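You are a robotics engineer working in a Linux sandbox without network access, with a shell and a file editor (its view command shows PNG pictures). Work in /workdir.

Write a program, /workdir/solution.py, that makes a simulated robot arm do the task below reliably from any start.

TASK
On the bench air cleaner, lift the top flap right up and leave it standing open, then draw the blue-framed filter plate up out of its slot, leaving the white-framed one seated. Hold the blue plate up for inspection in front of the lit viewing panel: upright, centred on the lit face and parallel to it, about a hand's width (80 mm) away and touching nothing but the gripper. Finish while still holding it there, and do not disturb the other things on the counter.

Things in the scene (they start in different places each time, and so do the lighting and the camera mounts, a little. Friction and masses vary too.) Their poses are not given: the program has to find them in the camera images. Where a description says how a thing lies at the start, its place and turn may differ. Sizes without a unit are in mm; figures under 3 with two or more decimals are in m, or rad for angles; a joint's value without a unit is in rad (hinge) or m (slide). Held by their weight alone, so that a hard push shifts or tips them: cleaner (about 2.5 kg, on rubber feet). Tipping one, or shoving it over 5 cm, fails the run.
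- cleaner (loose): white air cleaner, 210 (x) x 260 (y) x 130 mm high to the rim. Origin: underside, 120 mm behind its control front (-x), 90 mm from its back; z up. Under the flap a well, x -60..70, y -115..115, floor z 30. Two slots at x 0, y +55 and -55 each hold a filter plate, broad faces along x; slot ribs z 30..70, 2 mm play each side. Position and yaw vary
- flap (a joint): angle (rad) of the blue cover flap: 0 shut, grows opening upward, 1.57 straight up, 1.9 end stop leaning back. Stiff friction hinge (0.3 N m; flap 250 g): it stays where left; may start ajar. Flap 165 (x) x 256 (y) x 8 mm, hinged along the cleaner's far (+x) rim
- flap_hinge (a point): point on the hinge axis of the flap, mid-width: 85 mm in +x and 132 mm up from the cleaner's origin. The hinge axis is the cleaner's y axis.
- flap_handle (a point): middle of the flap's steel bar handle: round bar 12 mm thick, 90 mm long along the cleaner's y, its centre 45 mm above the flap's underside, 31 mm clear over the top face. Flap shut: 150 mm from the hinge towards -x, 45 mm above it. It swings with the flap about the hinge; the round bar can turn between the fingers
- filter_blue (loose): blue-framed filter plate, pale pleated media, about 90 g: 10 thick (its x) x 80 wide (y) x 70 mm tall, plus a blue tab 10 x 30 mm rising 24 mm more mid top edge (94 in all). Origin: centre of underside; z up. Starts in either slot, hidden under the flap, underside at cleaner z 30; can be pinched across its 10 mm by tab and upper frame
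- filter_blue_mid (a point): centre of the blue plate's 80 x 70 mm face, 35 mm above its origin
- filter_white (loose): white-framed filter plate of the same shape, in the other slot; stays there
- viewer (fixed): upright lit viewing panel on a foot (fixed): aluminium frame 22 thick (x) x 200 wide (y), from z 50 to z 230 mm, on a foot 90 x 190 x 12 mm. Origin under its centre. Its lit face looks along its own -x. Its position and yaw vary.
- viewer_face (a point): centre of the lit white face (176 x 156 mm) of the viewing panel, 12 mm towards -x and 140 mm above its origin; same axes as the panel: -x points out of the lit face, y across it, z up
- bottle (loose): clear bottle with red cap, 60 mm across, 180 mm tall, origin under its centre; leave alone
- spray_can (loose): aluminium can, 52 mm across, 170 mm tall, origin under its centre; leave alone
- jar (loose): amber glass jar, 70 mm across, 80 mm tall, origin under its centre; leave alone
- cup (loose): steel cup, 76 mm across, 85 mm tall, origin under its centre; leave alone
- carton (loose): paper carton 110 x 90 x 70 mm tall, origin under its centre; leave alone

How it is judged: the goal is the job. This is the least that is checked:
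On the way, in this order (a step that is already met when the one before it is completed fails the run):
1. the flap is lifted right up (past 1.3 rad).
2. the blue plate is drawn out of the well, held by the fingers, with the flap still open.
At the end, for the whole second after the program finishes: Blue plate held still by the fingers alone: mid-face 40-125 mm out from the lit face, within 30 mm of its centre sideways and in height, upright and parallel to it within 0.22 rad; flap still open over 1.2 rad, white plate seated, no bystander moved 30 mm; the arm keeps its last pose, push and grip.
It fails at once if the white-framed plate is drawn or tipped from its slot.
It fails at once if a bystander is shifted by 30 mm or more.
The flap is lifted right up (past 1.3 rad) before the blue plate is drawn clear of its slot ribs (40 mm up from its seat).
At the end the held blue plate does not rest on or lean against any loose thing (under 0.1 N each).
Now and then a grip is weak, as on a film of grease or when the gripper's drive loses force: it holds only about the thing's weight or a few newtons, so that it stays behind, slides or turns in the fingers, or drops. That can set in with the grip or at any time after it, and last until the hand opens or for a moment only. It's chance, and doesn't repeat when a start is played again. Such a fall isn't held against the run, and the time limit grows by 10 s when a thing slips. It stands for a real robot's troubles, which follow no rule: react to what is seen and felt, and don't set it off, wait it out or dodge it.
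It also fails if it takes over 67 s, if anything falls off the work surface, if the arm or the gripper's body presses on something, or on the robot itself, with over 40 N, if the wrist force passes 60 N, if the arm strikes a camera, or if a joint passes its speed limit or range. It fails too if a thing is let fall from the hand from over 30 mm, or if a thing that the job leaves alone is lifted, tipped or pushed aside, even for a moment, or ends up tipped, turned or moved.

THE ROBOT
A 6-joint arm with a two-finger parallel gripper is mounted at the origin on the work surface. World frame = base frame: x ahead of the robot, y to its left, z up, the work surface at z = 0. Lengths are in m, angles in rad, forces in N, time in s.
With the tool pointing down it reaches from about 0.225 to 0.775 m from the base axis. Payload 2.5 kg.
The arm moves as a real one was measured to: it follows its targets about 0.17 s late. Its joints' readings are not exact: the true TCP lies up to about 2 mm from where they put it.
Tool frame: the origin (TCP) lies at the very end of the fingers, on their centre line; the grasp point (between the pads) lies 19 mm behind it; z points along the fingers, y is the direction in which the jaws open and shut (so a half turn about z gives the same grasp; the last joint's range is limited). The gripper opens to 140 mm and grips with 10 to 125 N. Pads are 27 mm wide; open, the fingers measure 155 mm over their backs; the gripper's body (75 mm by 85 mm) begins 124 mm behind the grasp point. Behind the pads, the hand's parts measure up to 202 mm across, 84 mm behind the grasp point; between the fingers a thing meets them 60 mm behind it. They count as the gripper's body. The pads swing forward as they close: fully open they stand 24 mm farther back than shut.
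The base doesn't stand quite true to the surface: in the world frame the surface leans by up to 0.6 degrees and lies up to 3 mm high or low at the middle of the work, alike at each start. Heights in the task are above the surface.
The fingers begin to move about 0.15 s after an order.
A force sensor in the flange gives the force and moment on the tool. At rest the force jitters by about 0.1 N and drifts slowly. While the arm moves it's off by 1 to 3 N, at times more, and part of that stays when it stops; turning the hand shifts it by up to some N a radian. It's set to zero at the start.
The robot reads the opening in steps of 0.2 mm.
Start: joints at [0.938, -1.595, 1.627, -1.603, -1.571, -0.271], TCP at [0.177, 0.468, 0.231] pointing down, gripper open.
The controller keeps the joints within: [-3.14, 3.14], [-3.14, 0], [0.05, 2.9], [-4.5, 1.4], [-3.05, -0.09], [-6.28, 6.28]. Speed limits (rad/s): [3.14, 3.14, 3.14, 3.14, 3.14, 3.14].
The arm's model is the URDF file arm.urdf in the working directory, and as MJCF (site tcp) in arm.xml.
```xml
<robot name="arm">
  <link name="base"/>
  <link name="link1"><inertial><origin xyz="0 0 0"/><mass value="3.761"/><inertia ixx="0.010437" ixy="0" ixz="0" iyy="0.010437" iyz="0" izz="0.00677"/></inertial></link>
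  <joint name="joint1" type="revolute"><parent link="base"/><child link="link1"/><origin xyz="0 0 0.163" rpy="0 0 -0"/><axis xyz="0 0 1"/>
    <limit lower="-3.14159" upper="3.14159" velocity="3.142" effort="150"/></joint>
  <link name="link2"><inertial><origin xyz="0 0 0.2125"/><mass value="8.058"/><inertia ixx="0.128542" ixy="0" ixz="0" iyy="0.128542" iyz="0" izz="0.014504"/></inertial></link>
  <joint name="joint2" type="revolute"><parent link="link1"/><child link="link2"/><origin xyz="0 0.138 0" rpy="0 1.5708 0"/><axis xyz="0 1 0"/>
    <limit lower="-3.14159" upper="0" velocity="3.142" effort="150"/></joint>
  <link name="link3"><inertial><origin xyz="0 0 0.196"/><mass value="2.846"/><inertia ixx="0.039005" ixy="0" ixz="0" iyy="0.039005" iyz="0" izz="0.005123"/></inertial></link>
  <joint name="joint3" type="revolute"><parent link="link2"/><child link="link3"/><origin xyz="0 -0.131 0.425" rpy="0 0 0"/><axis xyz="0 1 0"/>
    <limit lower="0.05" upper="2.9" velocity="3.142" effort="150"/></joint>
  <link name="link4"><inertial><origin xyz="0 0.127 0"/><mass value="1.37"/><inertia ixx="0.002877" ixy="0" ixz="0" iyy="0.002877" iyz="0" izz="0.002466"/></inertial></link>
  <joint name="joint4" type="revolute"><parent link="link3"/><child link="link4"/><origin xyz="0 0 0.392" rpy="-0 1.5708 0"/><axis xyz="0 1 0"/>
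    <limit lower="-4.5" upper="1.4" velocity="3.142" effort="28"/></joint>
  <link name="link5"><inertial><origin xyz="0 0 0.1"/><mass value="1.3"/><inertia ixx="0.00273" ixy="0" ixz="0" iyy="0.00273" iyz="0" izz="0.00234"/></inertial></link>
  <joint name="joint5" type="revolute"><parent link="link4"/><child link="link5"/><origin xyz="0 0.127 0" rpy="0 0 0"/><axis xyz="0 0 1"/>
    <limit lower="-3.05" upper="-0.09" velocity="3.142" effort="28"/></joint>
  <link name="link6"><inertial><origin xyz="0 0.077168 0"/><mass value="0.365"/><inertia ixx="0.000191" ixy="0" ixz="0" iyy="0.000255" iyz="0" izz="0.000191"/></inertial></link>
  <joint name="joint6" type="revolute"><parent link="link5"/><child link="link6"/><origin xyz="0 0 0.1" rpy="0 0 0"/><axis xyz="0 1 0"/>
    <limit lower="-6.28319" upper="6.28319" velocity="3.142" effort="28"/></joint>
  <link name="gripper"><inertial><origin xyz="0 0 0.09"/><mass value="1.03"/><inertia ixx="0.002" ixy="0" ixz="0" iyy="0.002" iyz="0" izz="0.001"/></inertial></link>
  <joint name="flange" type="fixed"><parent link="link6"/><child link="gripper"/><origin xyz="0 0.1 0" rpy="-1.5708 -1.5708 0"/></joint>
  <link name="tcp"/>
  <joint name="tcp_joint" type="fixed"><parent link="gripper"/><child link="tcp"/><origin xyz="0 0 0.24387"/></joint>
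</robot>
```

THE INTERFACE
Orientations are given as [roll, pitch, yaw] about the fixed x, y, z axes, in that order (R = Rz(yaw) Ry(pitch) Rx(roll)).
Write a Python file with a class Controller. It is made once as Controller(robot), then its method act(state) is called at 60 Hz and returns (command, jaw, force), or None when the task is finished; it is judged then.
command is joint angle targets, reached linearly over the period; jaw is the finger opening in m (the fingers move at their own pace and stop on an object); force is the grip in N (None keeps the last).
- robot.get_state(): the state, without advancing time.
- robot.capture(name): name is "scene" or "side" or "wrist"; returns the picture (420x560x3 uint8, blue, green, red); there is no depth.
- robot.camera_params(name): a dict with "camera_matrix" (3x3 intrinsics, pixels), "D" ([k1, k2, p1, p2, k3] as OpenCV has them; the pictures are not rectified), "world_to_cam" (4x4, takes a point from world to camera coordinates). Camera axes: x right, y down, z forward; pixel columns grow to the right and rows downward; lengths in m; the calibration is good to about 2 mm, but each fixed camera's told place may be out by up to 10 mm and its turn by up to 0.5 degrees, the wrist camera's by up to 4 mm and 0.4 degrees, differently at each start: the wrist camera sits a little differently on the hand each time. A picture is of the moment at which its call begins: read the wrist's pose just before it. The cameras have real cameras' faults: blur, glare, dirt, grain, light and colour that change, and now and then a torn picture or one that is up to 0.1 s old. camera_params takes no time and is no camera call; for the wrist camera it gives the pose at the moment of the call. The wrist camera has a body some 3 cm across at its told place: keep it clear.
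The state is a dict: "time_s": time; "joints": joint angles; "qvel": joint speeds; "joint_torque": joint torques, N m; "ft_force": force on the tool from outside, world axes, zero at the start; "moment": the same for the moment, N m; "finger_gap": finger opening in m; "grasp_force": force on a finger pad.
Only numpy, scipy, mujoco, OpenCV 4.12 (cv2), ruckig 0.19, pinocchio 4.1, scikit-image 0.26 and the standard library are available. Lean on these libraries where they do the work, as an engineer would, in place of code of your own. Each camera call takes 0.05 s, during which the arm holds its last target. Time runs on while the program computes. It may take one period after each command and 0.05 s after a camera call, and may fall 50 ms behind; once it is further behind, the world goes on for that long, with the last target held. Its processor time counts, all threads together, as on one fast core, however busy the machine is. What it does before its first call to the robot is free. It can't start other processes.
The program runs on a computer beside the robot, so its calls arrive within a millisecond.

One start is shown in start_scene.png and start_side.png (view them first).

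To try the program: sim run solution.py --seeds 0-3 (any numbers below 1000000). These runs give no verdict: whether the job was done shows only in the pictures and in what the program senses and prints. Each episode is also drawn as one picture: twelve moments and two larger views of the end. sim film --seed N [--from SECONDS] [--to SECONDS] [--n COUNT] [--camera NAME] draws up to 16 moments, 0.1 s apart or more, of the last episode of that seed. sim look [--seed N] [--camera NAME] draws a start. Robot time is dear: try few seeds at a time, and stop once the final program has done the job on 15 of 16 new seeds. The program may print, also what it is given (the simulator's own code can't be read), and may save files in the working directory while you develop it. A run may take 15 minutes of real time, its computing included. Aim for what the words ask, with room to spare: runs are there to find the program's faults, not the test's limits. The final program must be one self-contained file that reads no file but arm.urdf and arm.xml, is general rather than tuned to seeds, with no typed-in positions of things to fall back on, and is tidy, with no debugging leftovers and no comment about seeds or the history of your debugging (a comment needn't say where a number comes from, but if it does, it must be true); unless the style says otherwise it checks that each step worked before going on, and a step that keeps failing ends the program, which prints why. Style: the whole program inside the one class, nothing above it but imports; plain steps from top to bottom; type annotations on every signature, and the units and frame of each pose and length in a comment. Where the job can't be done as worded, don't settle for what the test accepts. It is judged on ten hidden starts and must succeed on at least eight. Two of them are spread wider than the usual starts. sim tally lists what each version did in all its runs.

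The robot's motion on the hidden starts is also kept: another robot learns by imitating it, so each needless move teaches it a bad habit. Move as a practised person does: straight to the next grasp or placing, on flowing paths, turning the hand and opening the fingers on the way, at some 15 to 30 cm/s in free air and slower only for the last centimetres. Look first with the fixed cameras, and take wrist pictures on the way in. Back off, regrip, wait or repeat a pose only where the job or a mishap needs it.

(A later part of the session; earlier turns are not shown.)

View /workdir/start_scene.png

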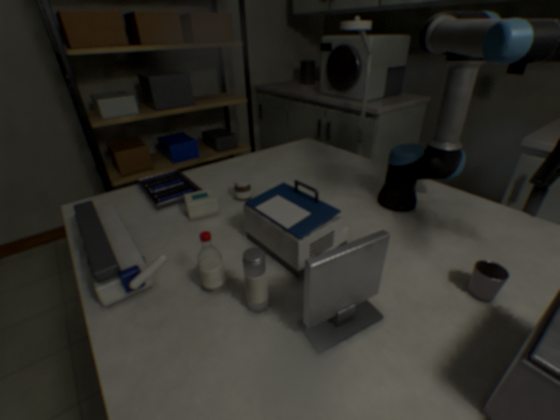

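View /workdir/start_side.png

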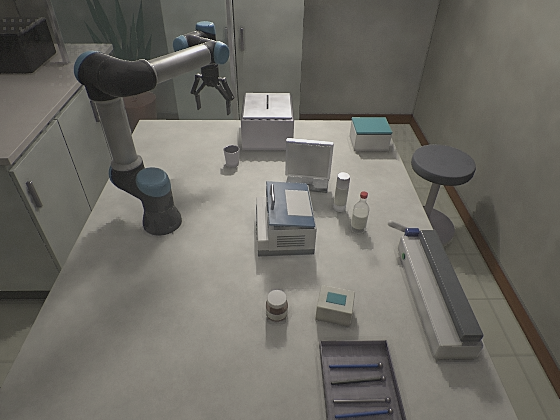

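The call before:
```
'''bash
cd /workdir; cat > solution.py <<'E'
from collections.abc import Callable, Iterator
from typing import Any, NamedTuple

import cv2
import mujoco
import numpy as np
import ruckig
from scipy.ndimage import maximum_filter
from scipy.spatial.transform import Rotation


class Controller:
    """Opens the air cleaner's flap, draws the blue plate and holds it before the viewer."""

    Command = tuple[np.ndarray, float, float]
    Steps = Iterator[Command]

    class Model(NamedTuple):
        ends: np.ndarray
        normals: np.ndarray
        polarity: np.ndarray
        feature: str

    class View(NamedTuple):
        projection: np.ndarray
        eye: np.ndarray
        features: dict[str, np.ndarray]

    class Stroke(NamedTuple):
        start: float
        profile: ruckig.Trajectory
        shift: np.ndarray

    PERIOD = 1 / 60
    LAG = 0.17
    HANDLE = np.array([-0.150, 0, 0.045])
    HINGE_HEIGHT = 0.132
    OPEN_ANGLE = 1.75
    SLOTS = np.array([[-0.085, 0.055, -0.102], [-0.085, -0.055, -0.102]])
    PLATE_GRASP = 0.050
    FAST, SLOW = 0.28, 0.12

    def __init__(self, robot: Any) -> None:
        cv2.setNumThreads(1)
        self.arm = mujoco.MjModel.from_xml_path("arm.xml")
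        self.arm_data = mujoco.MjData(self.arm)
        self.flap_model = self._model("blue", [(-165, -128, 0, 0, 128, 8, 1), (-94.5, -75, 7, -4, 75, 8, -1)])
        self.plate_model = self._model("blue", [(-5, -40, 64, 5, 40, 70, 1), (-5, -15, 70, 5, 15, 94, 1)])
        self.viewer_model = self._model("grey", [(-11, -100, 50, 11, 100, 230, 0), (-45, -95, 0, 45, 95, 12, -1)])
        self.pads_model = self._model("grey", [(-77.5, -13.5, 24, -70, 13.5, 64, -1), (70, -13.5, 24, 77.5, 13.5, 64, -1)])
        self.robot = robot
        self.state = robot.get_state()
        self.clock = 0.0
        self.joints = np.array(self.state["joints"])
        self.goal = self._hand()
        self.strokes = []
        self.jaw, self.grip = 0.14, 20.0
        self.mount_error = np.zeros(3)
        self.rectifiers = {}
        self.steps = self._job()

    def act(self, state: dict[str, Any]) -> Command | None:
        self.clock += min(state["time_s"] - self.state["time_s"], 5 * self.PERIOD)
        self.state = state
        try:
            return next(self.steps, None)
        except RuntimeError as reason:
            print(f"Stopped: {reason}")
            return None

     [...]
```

View /workdir/dev/m1.png

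```text
seed 1: ran (15.62 s, 0.3 s of it while the program computed)
  peaks : {'wrist_N': 21.17, 'joint_speed': 0.34}
seed 1 drawn, picture: /workdir/pics/film_28_1.png
1 run
0.00 side flap_model [ 0.5957 -0.1256  0.1292  0.2244  0.0279] 0.66
0.00 side viewer_model [0.6095 0.363  0.     1.8166 0.    ] 0.37
0.05 scene flap_model [ 0.5957 -0.1256  0.1292  0.2244  0.0279] 0.66
0.05 scene viewer_model [0.6163 0.3805 0.     1.8139 0.    ] 0.47
0.10 wrist pads_model [ 0.1726  0.4666  0.2325 -0.3618  0.    ] 0.51
3.27 wrist flap_model [ 0.5914 -0.1237  0.1276  0.2213  0.0449] 0.71
3.57 wrist flap_model [ 0.5907 -0.1231  0.1288  0.2198  0.0741] 0.74
4.12 wrist flap_model [ 0.5908 -0.1229  0.1304  0.2177  0.0607] 0.41
8.53 wrist plate_model [ 0.495  -0.0875  0.0298  0.2166  0.    ] 0.49
8.83 wrist plate_model [ 0.495  -0.0877  0.0296  0.2159  0.    ] 0.52
9.08 wrist plate_model [ 0.495  -0.0881  0.029   0.2149  0.    ] 0.52
12.60 wrist viewer_model [ 0.6058  0.3807 -0.0002  1.7897  0.    ] 0.29
12.85 wrist viewer_model [0.5977 0.3789 0.0001 1.7929 0.    ] 0.21
13.10 wrist viewer_model [ 0.5969  0.3778 -0.0005  1.8078  0.    ] 0.16
0.00 [0.177  0.4676 0.2312] v0.00 [0. 0. 0.] gap 140.0 gf 0.0 [] cpu 1.051
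0.53 [0.177  0.4677 0.2312] v0.00 [-0.3  0.3 -0.2] gap 140.0 gf 0.0 ['_reach_handle', '_wait_until'] 
0.62 [0.177  0.4674 0.2313] v0.01 [ 0.1  0.1 -0.3] gap 140.0 gf 0.0 ['_reach_handle', '_wait_until'] 
0.70 [0.1776 0.466  0.2328] v0.05 [-0.2  0.9 -2.2] gap 121.9 gf 0.0 ['_reach_handle', '_wait_until'] 
0.78 [0.1795 0.4615 0.2375] v0.12 [-0.3  2.  -1.9] gap 101.0 gf 0.0 ['_reach_handle', '_wait_until'] 
0.87 [0.1834 0.453  0.2464] v0.19 [-0.6  2.  -1.8] gap 80.1 gf 0.0 ['_reach_handle', '_wait_until'] 
0.95 [0.1896 0.4398 0.2583] v0.25 [-0.   1.8 -0.4] gap 59.4 gf 0.0 ['_reach_handle', '_wait_until'] 
1.03 [0.1975 0.4225 0.2705] v0.28 [-0.6 -0.   2.2] gap 50.0 gf 0.0 ['_reach_handle', '_wait_until'] 
1.12 [0.2064 0.4028 0.2802] v0.28 [-0.4  0.7  0.1] gap 50.0 gf 0.0 ['_reach_handle', '_wait_until'] 
1.20 [0.2156 0.382  0.2861] v0.28 [0.2 0.9 0.1] gap 50.0 gf 0.0 ['_reach_handle', '_wait_until'] 
1.28 [0.2248 0.3608 0.2887] v0.28 [0.9 1.6 1.1] gap 50.0 gf 0.0 ['_reach_handle', '_wait_until'] 
1.37 [0.2341 0.3395 0.2897] v0.28 [1.3 1.6 1.8] gap 50.0 gf 0.0 ['_reach_handle', '_wait_until'] 
1.45 [0.2434 0.3181 0.29  ] v0.28 [ 2.3  2.2 -0.8] gap 50.0 gf 0.0 ['_reach_handle', '_wait_until'] 
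1.53 [0.2527 0.2967 0.2902] v0.28 [0.  2.4 0.5] gap 50.0 gf 0.0 ['_reach_handle', '_wait_until'] 
1.62 [0.2621 0.2754 0.2902] v0.28 [-0.4  3.5 -1.1] gap 50.0 gf 0.0 ['_reach_handle', '_wait_until'] 
1.70 [0.2714 0.2541 0.2902] v0.28 [-0.5  0.3 -0.6] gap 50.0 gf 0.0 ['_reach_handle', '_wait_until'] 
1.78 [0.2808 0.2327 0.2902] v0.28 [-0.4  2.   0.7] gap 50.0 gf 0.0 ['_reach_handle', '_wait_until'] 
1.87 [0.2901 0.2114 0.2901] v0.28 [0.6 1.8 3.2] gap 50.0 gf 0.0 ['_reach_handle', '_wait_until'] 
1.95 [0.2994 0.1901 0.2901] v0.28 [ 2.3  2.3 -0.9] gap 50.0 gf 0.0 ['_reach_handle', '_wait_until'] 
2.03 [0.3087 0.1688 0.2901] v0.28 [ 1.   2.4 -0.1] gap 50.0 gf 0.0 ['_reach_handle', '_wait_until'] 
2.12 [0.3181 0.1475 0.2901] v0.28 [ 0.2  1.7 -0.7] gap 50.0 gf 0.0 ['_reach_handle', '_wait_until'] 
2.20 [0.3274 0.1261 0.29  ] v0.28 [ 2.4  2.3 -1.6] gap 50.0 gf 0.0 ['_reach_handle', '_wait_until'] 
2.28 [0.3367 0.1048 0.29  ] v0.28 [2.1 2.3 1.1] gap 50.0 gf 0.0 ['_reach_handle', '_wait_until'] 
2.37 [0.346  0.0835 0.2901] v0.28 [1.8 2.1 0.3] gap 50.0 gf 0.0 ['_reach_handle', '_wait_until'] 
2.45 [0.3554 0.0621 0.2901] v0.28 [1.1 0.5 0.1] gap 50.0 gf 0.0 ['_reach_handle', '_wait_until'] 
2.53 [0.3647 0.0408 0.2901] v0.28 [0.4 3.1 0.1] gap 50.0 gf 0.0 ['_reach_handle', '_wait_until'] 
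2.62 [0.374  0.0194 0.2901] v0.28 [2.7 2.4 1.9] gap 50.0 gf 0.0 ['_reach_handle', '_wait_until'] 
2.70 [ 0.3833 -0.002   0.2902] v0.28 [1.  1.2 1. ] gap 50.0 gf 0.0 ['_reach_handle', '_wait_until'] 
2.78 [ 0.3926 -0.0233  0.2902] v0.28 [1.4 3.  2. ] gap 50.0 gf 0.0 ['_reach_handle', '_wait_until'] 
2.87 [ 0.4019 -0.0447  0.2902] v0.28 [ 1.4  3.3 -0. ] gap 50.0 gf 0.0 ['_reach_handle', '_wait_until'] 
2.95 [ 0.4112 -0.0661  0.2903] v0.28 [-0.5  1.3  0.5] gap 50.0 gf 0.0 ['_reach_handle', '_wait_until'] 
3.03 [ 0.4205 -0.0874  0.2903] v0.28 [ 2.5  2.  -0.6] gap 50.0 gf 0.0 ['_reach_handle', '_wait_until'] 
3.12 [ 0.4294 -0.1081  0.2903] v0.26 [3.1 1.4 0.4] gap 50.0 gf 0.0 ['_reach_handle', '_wait_until'] 
3.20 [ 0.4372 -0.1262  0.2901] v0.21 [ 3.4  1.7 -0.9] gap 50.0 gf 0.0 ['_reach_handle', '_wait_until'] 
3.27 [ 0.4421 -0.138   0.2897] v0.17 [ 1.4  1.7 -0. ] gap 50.0 gf 0.0 ['_reach_handle', '_wait_until'] cpu 0.028
3.33 [ 0.4459 -0.1469  0.2878] v0.13 [ 0.7  1.5 -0.9] gap 50.0 gf 0.0 ['_reach_handle', '_wait_until'] 
3.42 [ 0.4486 -0.1535  0.2835] v0.10 [3.1 2.4 2. ] gap 50.0 gf 0.0 ['_reach_handle', '_wait_until'] 
3.50 [ 0.4491 -0.1561  0.2748] v0.12 [ 1.9  2.4 -0.8] gap 50.0 gf 0.0 ['_reach_handle', '_wait_until'] 
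3.57 [ 0.4486 -0.1565  0.2661] v0.14 [ 0.7  1.7 -0.8] gap 50.0 gf 0.0 ['_reach_handle', '_wait_until'] cpu 0.030
3.63 [ 0.4481 -0.1565  0.2566] v0.15 [ 1.9  1.9 -1.6] gap 50.0 gf 0.0 ['_reach_handle', '_wait_until'] 
3.72 [ 0.4476 -0.1563  0.2457] v0.13 [1.5 2.3 0.7] gap 50.0 gf 0.0 ['_reach_handle', '_wait_until'] 
3.80 [ 0.4476 -0.1561  0.234 ] v0.14 [ 2.4  2.6 -0.1] gap 50.0 gf 0.0 ['_reach_handle', '_wait_until'] 
3.88 [ 0.4477 -0.1559  0.2221] v0.14 [1.6 2.  0.4] gap 50.0 gf 0.0 ['_reach_handle', '_wait_until'] 
3.97 [ 0.4477 -0.1558  0.21  ] v0.15 [ 1.   2.5 -1.9] gap 50.0 gf 0.0 ['_reach_handle', '_wait_until'] 
4.05 [ 0.4478 -0.1557  0.1977] v0.15 [1.6 3.1 0.4] gap 50.0 gf 0.0 ['_reach_handle', '_wait_until'] 
4.12 [ 0.4477 -0.1557  0.1879] v0.14 [2.3 1.6 0.9] gap 50.0 gf 0.0 ['_reach_handle', '_wait_until'] cpu 0.032
4.18 [ 0.4477 -0.1557  0.1787] v0.13 [ 1.6  1.6 -0.7] gap 50.0 gf 0.0 ['_reach_handle', '_wait_until'] 
4.27 [ 0.4475 -0.1555  0.1704] v0.07 [ 1.9  2.1 -0.1] gap 50.0 gf 0.0 ['_reach_handle', '_wait_until'] 
4.35 [ 0.4474 -0.1553  0.1659] v0.04 [ 0.7  2.8 -0.4] gap 50.0 gf 0.0 ['_swing_flap', '_close'] 
4.43 [ 0.4473 -0.1552  0.164 ] v0.01 [ 1.2  1.8 -0.4] gap 50.0 gf 0.0 ['_swing_flap', '_close'] 
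4.52 [ 0.4473 -0.1552  0.1632] v0.01 [ 1.8  1.7 -0.3] gap 36.0 gf 0.0 ['_swing_flap', '_close'] 
4.60 [ 0.4474 -0.1551  0.1629] v0.00 [ 1.7  1.8 -0.4] gap 15.1 gf 0.0 ['_swing_flap', '_close'] 
4.68 [ 0.4476 -0.1551  0.1629] v0.00 [ 3.7  2.5 -0.8] gap 10.8 gf 22.0 ['_swing_flap'] 
4.77 [ 0.4476 -0.155   0.1629] v0.00 [ 3.4  2.3 -2.5] gap 10.8 gf 21.8 ['_swing_flap'] 
4.85 [ 0.4478 -0.1549  0.1636] v0.02 [ 4.6  0.6 -5.1] gap 10.8 gf 21.6 ['_swing_flap'] 
4.93 [ 0.4492 -0.1546  0.1672] v0.07 [ 2.8  0.5 -6.8] gap 10.8 gf 21.5 ['_swing_flap'] 
5.02 [ 0.4523 -0.1539  0.1744] v0.12 [ 0.4  0.7 -4.4] gap 10.8 gf 21.5 ['_swing_flap'] 
5.10 [ 0.4573 -0.1528  0.1844] v0.15 [-3.4  2.9 -3.3] gap 10.8 gf 21.5 ['_swing_flap'] 
5.18 [ 0.4638 -0.1514  0.1955] v0.16 [-8.3  2.6  1.1] gap 10.8 gf 21.6 ['_swing_flap'] 
5.27 [ 0.4716 -0.1497  0.2065] v0.17 [-11.1   3.7   2.4] gap 10.8 gf 21.8 ['_swing_flap'] 
5.35 [ 0.4804 -0.1478  0.2172] v0.17 [-13.8   2.    6.8] gap 10.8 gf 21.9 ['_swing_flap'] 
5.43 [ 0.4902 -0.1456  0.2272] v0.17 [-14.6   3.7   8.5] gap 10.8 gf 22.0 ['_swing_flap'] 
5.52 [ 0.5008 -0.1432  0.2364] v0.17 [-14.2   5.5  13.2] gap 10.8 gf 21.9 ['_swing_flap'] 
5.60 [ 0.5122 -0.1406  0.2447] v0.17 [-14.7   7.2  13. ] gap 10.8 gf 21.9 ['_swing_flap'] 
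5.68 [ 0.5243 -0.1379  0.2518] v0.17 [-12.6   6.9  14.6] gap 10.8 gf 21.7 ['_swing_flap'] 
5.77 [ 0.5369 -0.1351  0.2577] v0.17 [-9.9  6.4 11.9] gap 10.8 gf 21.4 ['_swing_flap'] 
5.85 [ 0.55   -0.1321  0.2622] v0.17 [-6.8  5.4  8.4] gap 10.8 gf 21.1 ['_swing_flap'] 
5.93 [ 0.5634 -0.1292  0.2655] v0.17 [-4.5  5.3  4.9] gap 10.8 gf 20.7 ['_swing_flap'] 
6.02 [ 0.577  -0.1261  0.2674] v0.17 [-4.3  6.1  6.1] gap 10.8 gf 20.8 ['_swing_flap'] 
6.10 [ 0.5907 -0.1231  0.268 ] v0.17 [-3.9  5.4  3.5] gap 10.8 gf 20.6 ['_swing_flap'] 
6.18 [ 0.6045 -0.12    0.2672] v0.17 [-3.3  4.8  5.9] gap 10.8 gf 20.9 ['_swing_flap'] 
6.27 [ 0.6181 -0.117   0.2653] v0.17 [-2.9  4.5  4.5] gap 10.8 gf 20.7 ['_swing_flap'] 
6.35 [ 0.6312 -0.114   0.262 ] v0.16 [-3.2  3.6  2.3] gap 10.8 gf 20.7 ['_swing_flap'] 
6.43 [ 0.6427 -0.1115  0.2582] v0.13 [0.1 5.2 2.7] gap 10.8 gf 20.7 ['_swing_flap'] 
6.52 [ 0.6507 -0.1096  0.2548] v0.08 [-1.7  2.7  2.2] gap 10.8 gf 20.8 ['_swing_flap'] 
6.60 [ 0.655  -0.1086  0.253 ] v0.04 [0.1 3.3 3.2] gap 10.8 gf 20.8 ['_swing_flap'] 
6.68 [ 0.6568 -0.1082  0.2521] v0.02 [-1.8  2.8  3.4] gap 10.8 gf 20.9 ['_swing_flap', '_wait_until'] 
6.75 [ 0.6575 -0.1081  0.2518] v0.01 [-1.3  3.   2.4] gap 10.8 gf 20.7 ['_reach_plate', '_wait_until'] cpu 0.040
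6.82 [ 0.6579 -0.108   0.2517] v0.01 [ 1.6  2.7 -0.3] gap 16.7 gf 0.0 ['_reach_plate', '_wait_until'] 
6.90 [ 0.6581 -0.108   0.2517] v0.01 [ 1.5  2.7 -0.4] gap 31.7 gf 0.0 ['_reach_plate', '_wait_until'] 
6.98 [ 0.6582 -0.108   0.2531] v0.03 [ 1.9  2.4 -0.7] gap 32.0 gf 0.0 ['_reach_plate', '_wait_until'] 
7.07 [ 0.6582 -0.108   0.2579] v0.08 [ 1.7  1.2 -1.1] gap 32.0 gf 0.0 ['_reach_plate', '_wait_until'] 
7.15 [ 0.6583 -0.108   0.267 ] v0.13 [ 1.5  3.8 -1.1] gap 32.0 gf 0.0 ['_reach_plate', '_wait_until'] 
7.23 [ 0.6584 -0.108   0.2797] v0.16 [ 1.7  1.6 -1.5] gap 32.0 gf 0.0 ['_reach_plate', '_wait_until'] 
7.32 [ 0.6586 -0.1081  0.2935] v0.16 [1.  1.2 0.7] gap 32.0 gf 0.0 ['_reach_plate', '_wait_until'] 
7.40 [ 0.6587 -0.1082  0.3054] v0.12 [1.7 1.9 0.4] gap 32.0 gf 0.0 ['_reach_plate', '_wait_until'] 
7.48 [ 0.6585 -0.1082  0.3134] v0.07 [1.8 2.5 1.3] gap 32.0 gf 0.0 ['_reach_plate', '_wait_until'] 
7.57 [ 0.6568 -0.1079  0.3173] v0.05 [1.7 2.1 0.2] gap 32.0 gf 0.0 ['_reach_plate', '_wait_until'] 
7.65 [ 0.652  -0.1072  0.3188] v0.09 [2.7 0.9 0.2] gap 32.0 gf 0.0 ['_reach_plate', '_wait_until'] 
7.73 [ 0.6426 -0.106   0.3194] v0.14 [2.6 1.6 1.2] gap 32.0 gf 0.0 ['_reach_plate', '_wait_until'] 
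7.82 [ 0.6282 -0.1042  0.3199] v0.20 [1.2 2.2 2. ] gap 32.0 gf 0.0 ['_reach_plate', '_wait_until'] 
7.90 [ 0.6095 -0.1018  0.3203] v0.25 [1.7 2.2 0.4] gap 32.0 gf 0.0 ['_reach_plate', '_wait_until'] 
7.98 [ 0.5881 -0.099   0.3206] v0.27 [1.6 2.1 1.7] gap 32.0 gf 0.0 ['_reach_plate', '_wait_until'] 
8.07 [ 0.5658 -0.096   0.3209] v0.27 [-0.   4.5  0.1] gap 32.0 gf 0.0 ['_reach_plate', '_wait_until'] 
8.15 [ 0.5444 -0.0931  0.3209] v0.24 [1.7 1.4 0.4] gap 32.0 gf 0.0 ['_reach_plate', '_wait_until'] 
8.23 [ 0.5261 -0.0906  0.3204] v0.20 [ 0.2  3.5 -0.4] gap 32.0 gf 0.0 ['_reach_plate', '_wait_until'] 
8.32 [ 0.5123 -0.0887  0.3177] v0.15 [0.2 1.9 0.7] gap 32.0 gf 0.0 ['_reach_plate', '_wait_until'] 
8.40 [ 0.5037 -0.0875  0.3111] v0.13 [1.6 2.6 1.4] gap 32.0 gf 0.0 ['_reach_plate', '_wait_until'] 
8.48 [ 0.4993 -0.0869  0.3001] v0.16 [2.  2.8 0.3] gap 32.0 gf 0.0 ['_reach_plate', '_wait_until'] 
8.53 [ 0.4981 -0.0867  0.2917] v0.18 [0.1 2.4 0.5] gap 32.0 gf 0.0 ['_reach_plate', '_wait_until'] cpu 0.042
8.62 [ 0.497  -0.0866  0.2759] v0.19 [ 1.6  3.2 -2.4] gap 32.0 gf 0.0 ['_reach_plate', '_wait_until'] 
8.70 [ 0.4966 -0.0867  0.2613] v0.20 [1.7 2.  0.2] gap 32.0 gf 0.0 ['_reach_plate', '_wait_until'] 
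8.78 [ 0.496  -0.0872  0.2442] v0.21 [ 2.2  2.5 -0.4] gap 32.0 gf 0.0 ['_reach_plate', '_wait_until'] 
8.83 [ 0.4958 -0.0874  0.234 ] v0.20 [1.9 1.6 0.3] gap 32.0 gf 0.0 ['_reach_plate', '_wait_until'] cpu 0.071
8.92 [ 0.4955 -0.0875  0.2166] v0.20 [-0.2  3.  -2.1] gap 32.0 gf 0.0 ['_reach_plate', '_wait_until'] 
9.00 [ 0.4955 -0.0877  0.2014] v0.20 [1.4 1.4 0.4] gap 32.0 gf 0.0 ['_reach_plate', '_wait_until'] 
9.08 [ 0.4955 -0.0878  0.1841] v0.21 [2.4 1.3 0. ] gap 32.0 gf 0.0 ['_reach_plate', '_wait_until'] cpu 0.035
9.22 [ 0.4953 -0.0877  0.1576] v0.18 [1.8 2.6 2.3] gap 32.0 gf 0.0 ['_reach_plate', '_wait_until'] 
9.30 [ 0.4955 -0.0879  0.141 ] v0.21 [2.5 3.1 0.3] gap 32.0 gf 0.0 ['_reach_plate', '_wait_until'] 
9.38 [ 0.4954 -0.0879  0.1237] v0.20 [-0.   2.1 -0.5] gap 32.0 gf 0.0 ['_reach_plate', '_wait_until'] 
9.47 [ 0.4953 -0.0878  0.1078] v0.18 [ 1.5  2.7 -1. ] gap 32.0 gf 0.0 ['_reach_plate', '_wait_until'] 
9.55 [ 0.4951 -0.0877  0.095 ] v0.13 [ 2.3  3.1 -0.3] gap 32.0 gf 0.0 ['_reach_plate', '_wait_until'] 
9.63 [ 0.4949 -0.0877  0.0865] v0.07 [ 0.9  1.9 -0.7] gap 32.0 gf 0.0 ['_reach_plate', '_wait_until'] 
9.72 [ 0.4949 -0.0876  0.0823] v0.03 [1.6 2.5 0.1] gap 32.0 gf 0.0 ['_reach_plate', '_close'] 
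9.80 [ 0.4949 -0.0877  0.0806] v0.01 [0.4 1.7 0.8] gap 32.0 gf 0.0 ['_reach_plate', '_close'] 
9.88 [ 0.4949 -0.0877  0.08  ] v0.00 [0.8 2.  0.1] gap 13.9 gf 0.0 ['_reach_plate', '_close'] 
9.97 [ 0.4952 -0.0878  0.08  ] v0.00 [-0.2  2.3  4.7] gap 9.0 gf 40.6 ['_present', '_wait_until'] 
10.05 [ 0.4951 -0.0877  0.08  ] v0.00 [0.7 2.3 2.5] gap 9.0 gf 40.3 ['_present', '_wait_until'] 
10.13 [ 0.4948 -0.0876  0.0807] v0.02 [ 1.4  1.8 -1.2] gap 9.0 gf 39.9 ['_present', '_wait_until'] 
10.22 [ 0.4947 -0.0876  0.0846] v0.07 [ 2.2  1.2 -2.2] gap 9.0 gf 39.9 ['_present', '_wait_until'] 
10.30 [ 0.4948 -0.0876  0.0929] v0.13 [ 3.2  1.5 -2.5] gap 9.0 gf 39.9 ['_present', '_wait_until'] 
10.38 [ 0.4949 -0.0877  0.1053] v0.17 [ 1.8  2.2 -1.4] gap 9.0 gf 39.9 ['_present', '_wait_until'] 
10.47 [ 0.4951 -0.0878  0.1203] v0.19 [ 2.   2.2 -1.6] gap 9.0 gf 39.9 ['_present', '_wait_until'] 
10.55 [ 0.4953 -0.0878  0.1363] v0.20 [ 1.7  0.9 -2.1] gap 9.0 gf 39.9 ['_present', '_wait_until'] 
10.63 [ 0.4953 -0.0878  0.1528] v0.20 [ 1.5  2.2 -2.1] gap 9.0 gf 39.9 ['_present', '_wait_until'] 
10.72 [ 0.4953 -0.0879  0.1693] v0.20 [ 1.1  1.4 -0.5] gap 9.0 gf 39.9 ['_present', '_wait_until'] 
10.80 [ 0.4954 -0.0879  0.186 ] v0.20 [ 0.7  3.3 -1.8] gap 9.0 gf 39.9 ['_present', '_wait_until'] 
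10.88 [ 0.4954 -0.0879  0.2026] v0.20 [ 1.7  1.6 -1.8] gap 9.0 gf 39.9 ['_present', '_wait_until'] cpu 0.023
11.02 [ 0.4955 -0.0877  0.2267] v0.14 [ 1.2  1.9 -1.2] gap 9.0 gf 39.9 ['_present', '_wait_until'] 
11.10 [ 0.4961 -0.0858  0.2378] v0.12 [ 0.7  1.4 -0.4] gap 9.0 gf 39.9 ['_present', '_wait_until'] 
11.18 [ 0.498  -0.0806  0.2448] v0.11 [0.8 1.7 0.1] gap 9.0 gf 39.9 ['_present', '_wait_until'] 
11.27 [ 0.5016 -0.071   0.2479] v0.15 [ 1.7  1.3 -0.9] gap 9.0 gf 39.9 ['_present', '_wait_until'] 
11.35 [ 0.507  -0.0569  0.2492] v0.20 [ 2.3  3.2 -1.6] gap 9.0 gf 39.9 ['_present', '_wait_until'] 
11.43 [ 0.5135 -0.0399  0.2497] v0.23 [ 0.3  1.5 -2.6] gap 9.0 gf 39.9 ['_present', '_wait_until'] 
11.52 [ 0.5206 -0.0214  0.2499] v0.24 [ 1.9  1.8 -1.4] gap 9.0 gf 39.9 ['_present', '_wait_until'] 
11.60 [ 0.5278 -0.0023  0.25  ] v0.25 [-0.3  3.7 -1.8] gap 9.0 gf 39.9 ['_present', '_wait_until'] 
11.68 [0.5352 0.0171 0.25  ] v0.25 [ 0.2  2.1 -1.5] gap 9.0 gf 39.9 ['_present', '_wait_until'] 
11.77 [0.5426 0.0365 0.25  ] v0.25 [ 1.9  4.1 -0.2] gap 9.0 gf 39.9 ['_present', '_wait_until'] 
11.85 [0.5499 0.0559 0.25  ] v0.25 [0.4 4.5 0.9] gap 9.0 gf 39.9 ['_present', '_wait_until'] 
11.93 [0.5573 0.0754 0.2501] v0.25 [2.1 4.  0.6] gap 9.0 gf 39.9 ['_present', '_wait_until'] 
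12.02 [0.5647 0.0949 0.2501] v0.25 [ 4.4  3.4 -1.6] gap 9.0 gf 39.9 ['_present', '_wait_until'] 
12.10 [0.5721 0.1144 0.2501] v0.25 [ 3.4  6.6 -3.8] gap 9.0 gf 39.9 ['_present', '_wait_until'] 
12.18 [0.5794 0.1338 0.2501] v0.25 [0.4 5.8 0.1] gap 9.0 gf 39.9 ['_present', '_wait_until'] 
12.27 [0.5868 0.1533 0.2502] v0.25 [ 1.1  7.4 -1.8] gap 9.0 gf 39.9 ['_present', '_wait_until'] 
12.35 [0.5942 0.1728 0.2502] v0.25 [ 1.5  5.3 -2.1] gap 9.0 gf 39.9 ['_present', '_wait_until'] 
12.43 [0.6016 0.1923 0.2502] v0.25 [ 0.1  4.4 -0.2] gap 9.0 gf 39.9 ['_present', '_wait_until'] 
12.52 [0.609  0.2118 0.2502] v0.25 [-1.3  6.9  1.8] gap 9.0 gf 39.9 ['_present', '_wait_until'] 
12.60 [0.6163 0.231  0.2502] v0.24 [-0.5  7.7 -0. ] gap 9.0 gf 39.9 ['_present', '_wait_until'] cpu 0.037
12.73 [0.626  0.2574 0.25  ] v0.17 [-0.6  5.8  0.8] gap 9.0 gf 39.9 ['_present', '_wait_until'] 
12.82 [0.6296 0.2698 0.2499] v0.14 [ 1.1  7.6 -0.7] gap 9.0 gf 39.9 ['_present', '_wait_until'] 
12.85 [0.6301 0.274  0.2498] v0.12 [ 0.3  8.6 -1. ] gap 9.0 gf 39.9 ['_present', '_wait_until'] cpu 0.039
12.95 [0.6292 0.2833 0.2493] v0.07 [-0.7  8.1  0.1] gap 9.0 gf 39.9 ['_present', '_wait_until'] 
13.03 [0.6274 0.2874 0.2475] v0.06 [-0.8  7.5  0.9] gap 9.0 gf 39.9 ['_present', '_wait_until'] 
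13.10 [0.6255 0.289  0.2436] v0.08 [-1.4  8.1 -0.2] gap 9.0 gf 39.9 ['_present', '_wait_until'] cpu 0.037
13.17 [0.6239 0.2896 0.2376] v0.11 [-1.1  8.1  0.3] gap 9.0 gf 39.9 ['_present', '_wait_until'] 
13.25 [0.6226 0.2899 0.2297] v0.10 [1.  8.9 0.8] gap 9.0 gf 39.9 ['_present', '_wait_until'] 
13.33 [0.6212 0.2898 0.2199] v0.13 [ 0.3  7.4 -1. ] gap 9.0 gf 39.9 ['_present', '_wait_until'] 
13.42 [0.6196 0.2895 0.2097] v0.12 [-1.3  6.9 -1.1] gap 9.0 gf 39.9 ['_present', '_wait_until'] 
13.50 [0.6187 0.2893 0.1996] v0.12 [-1.6  7.5 -0.3] gap 9.0 gf 39.9 ['_present', '_wait_until'] 
13.58 [0.6183 0.2893 0.1896] v0.12 [-2.2  6.8 -0.8] gap 9.0 gf 39.9 ['_present', '_wait_until'] 
13.67 [0.6181 0.2892 0.1796] v0.12 [ 0.6  7.7 -0.8] gap 9.0 gf 39.9 ['_present', '_wait_until'] 
13.75 [0.618  0.2892 0.1699] v0.11 [ 0.3  7.1 -1. ] gap 9.0 gf 39.9 ['_present', '_wait_until'] 
13.83 [0.6179 0.2891 0.1621] v0.08 [-0.2  7.1 -2.3] gap 9.0 gf 39.9 ['_present', '_wait_until'] 
13.92 [0.6178 0.2891 0.1577] v0.03 [-1.3  7.5 -1.7] gap 9.0 gf 39.9 ['_present', '_wait_until'] 
14.00 [0.6178 0.2891 0.1558] v0.01 [-0.5  7.2 -0.9] gap 9.0 gf 39.9 ['_present', '_wait_until'] 
14.08 [0.6179 0.2892 0.1551] v0.00 [-0.6  7.5 -0.4] gap 9.0 gf 39.9 ['_present', '_wait_until']
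```

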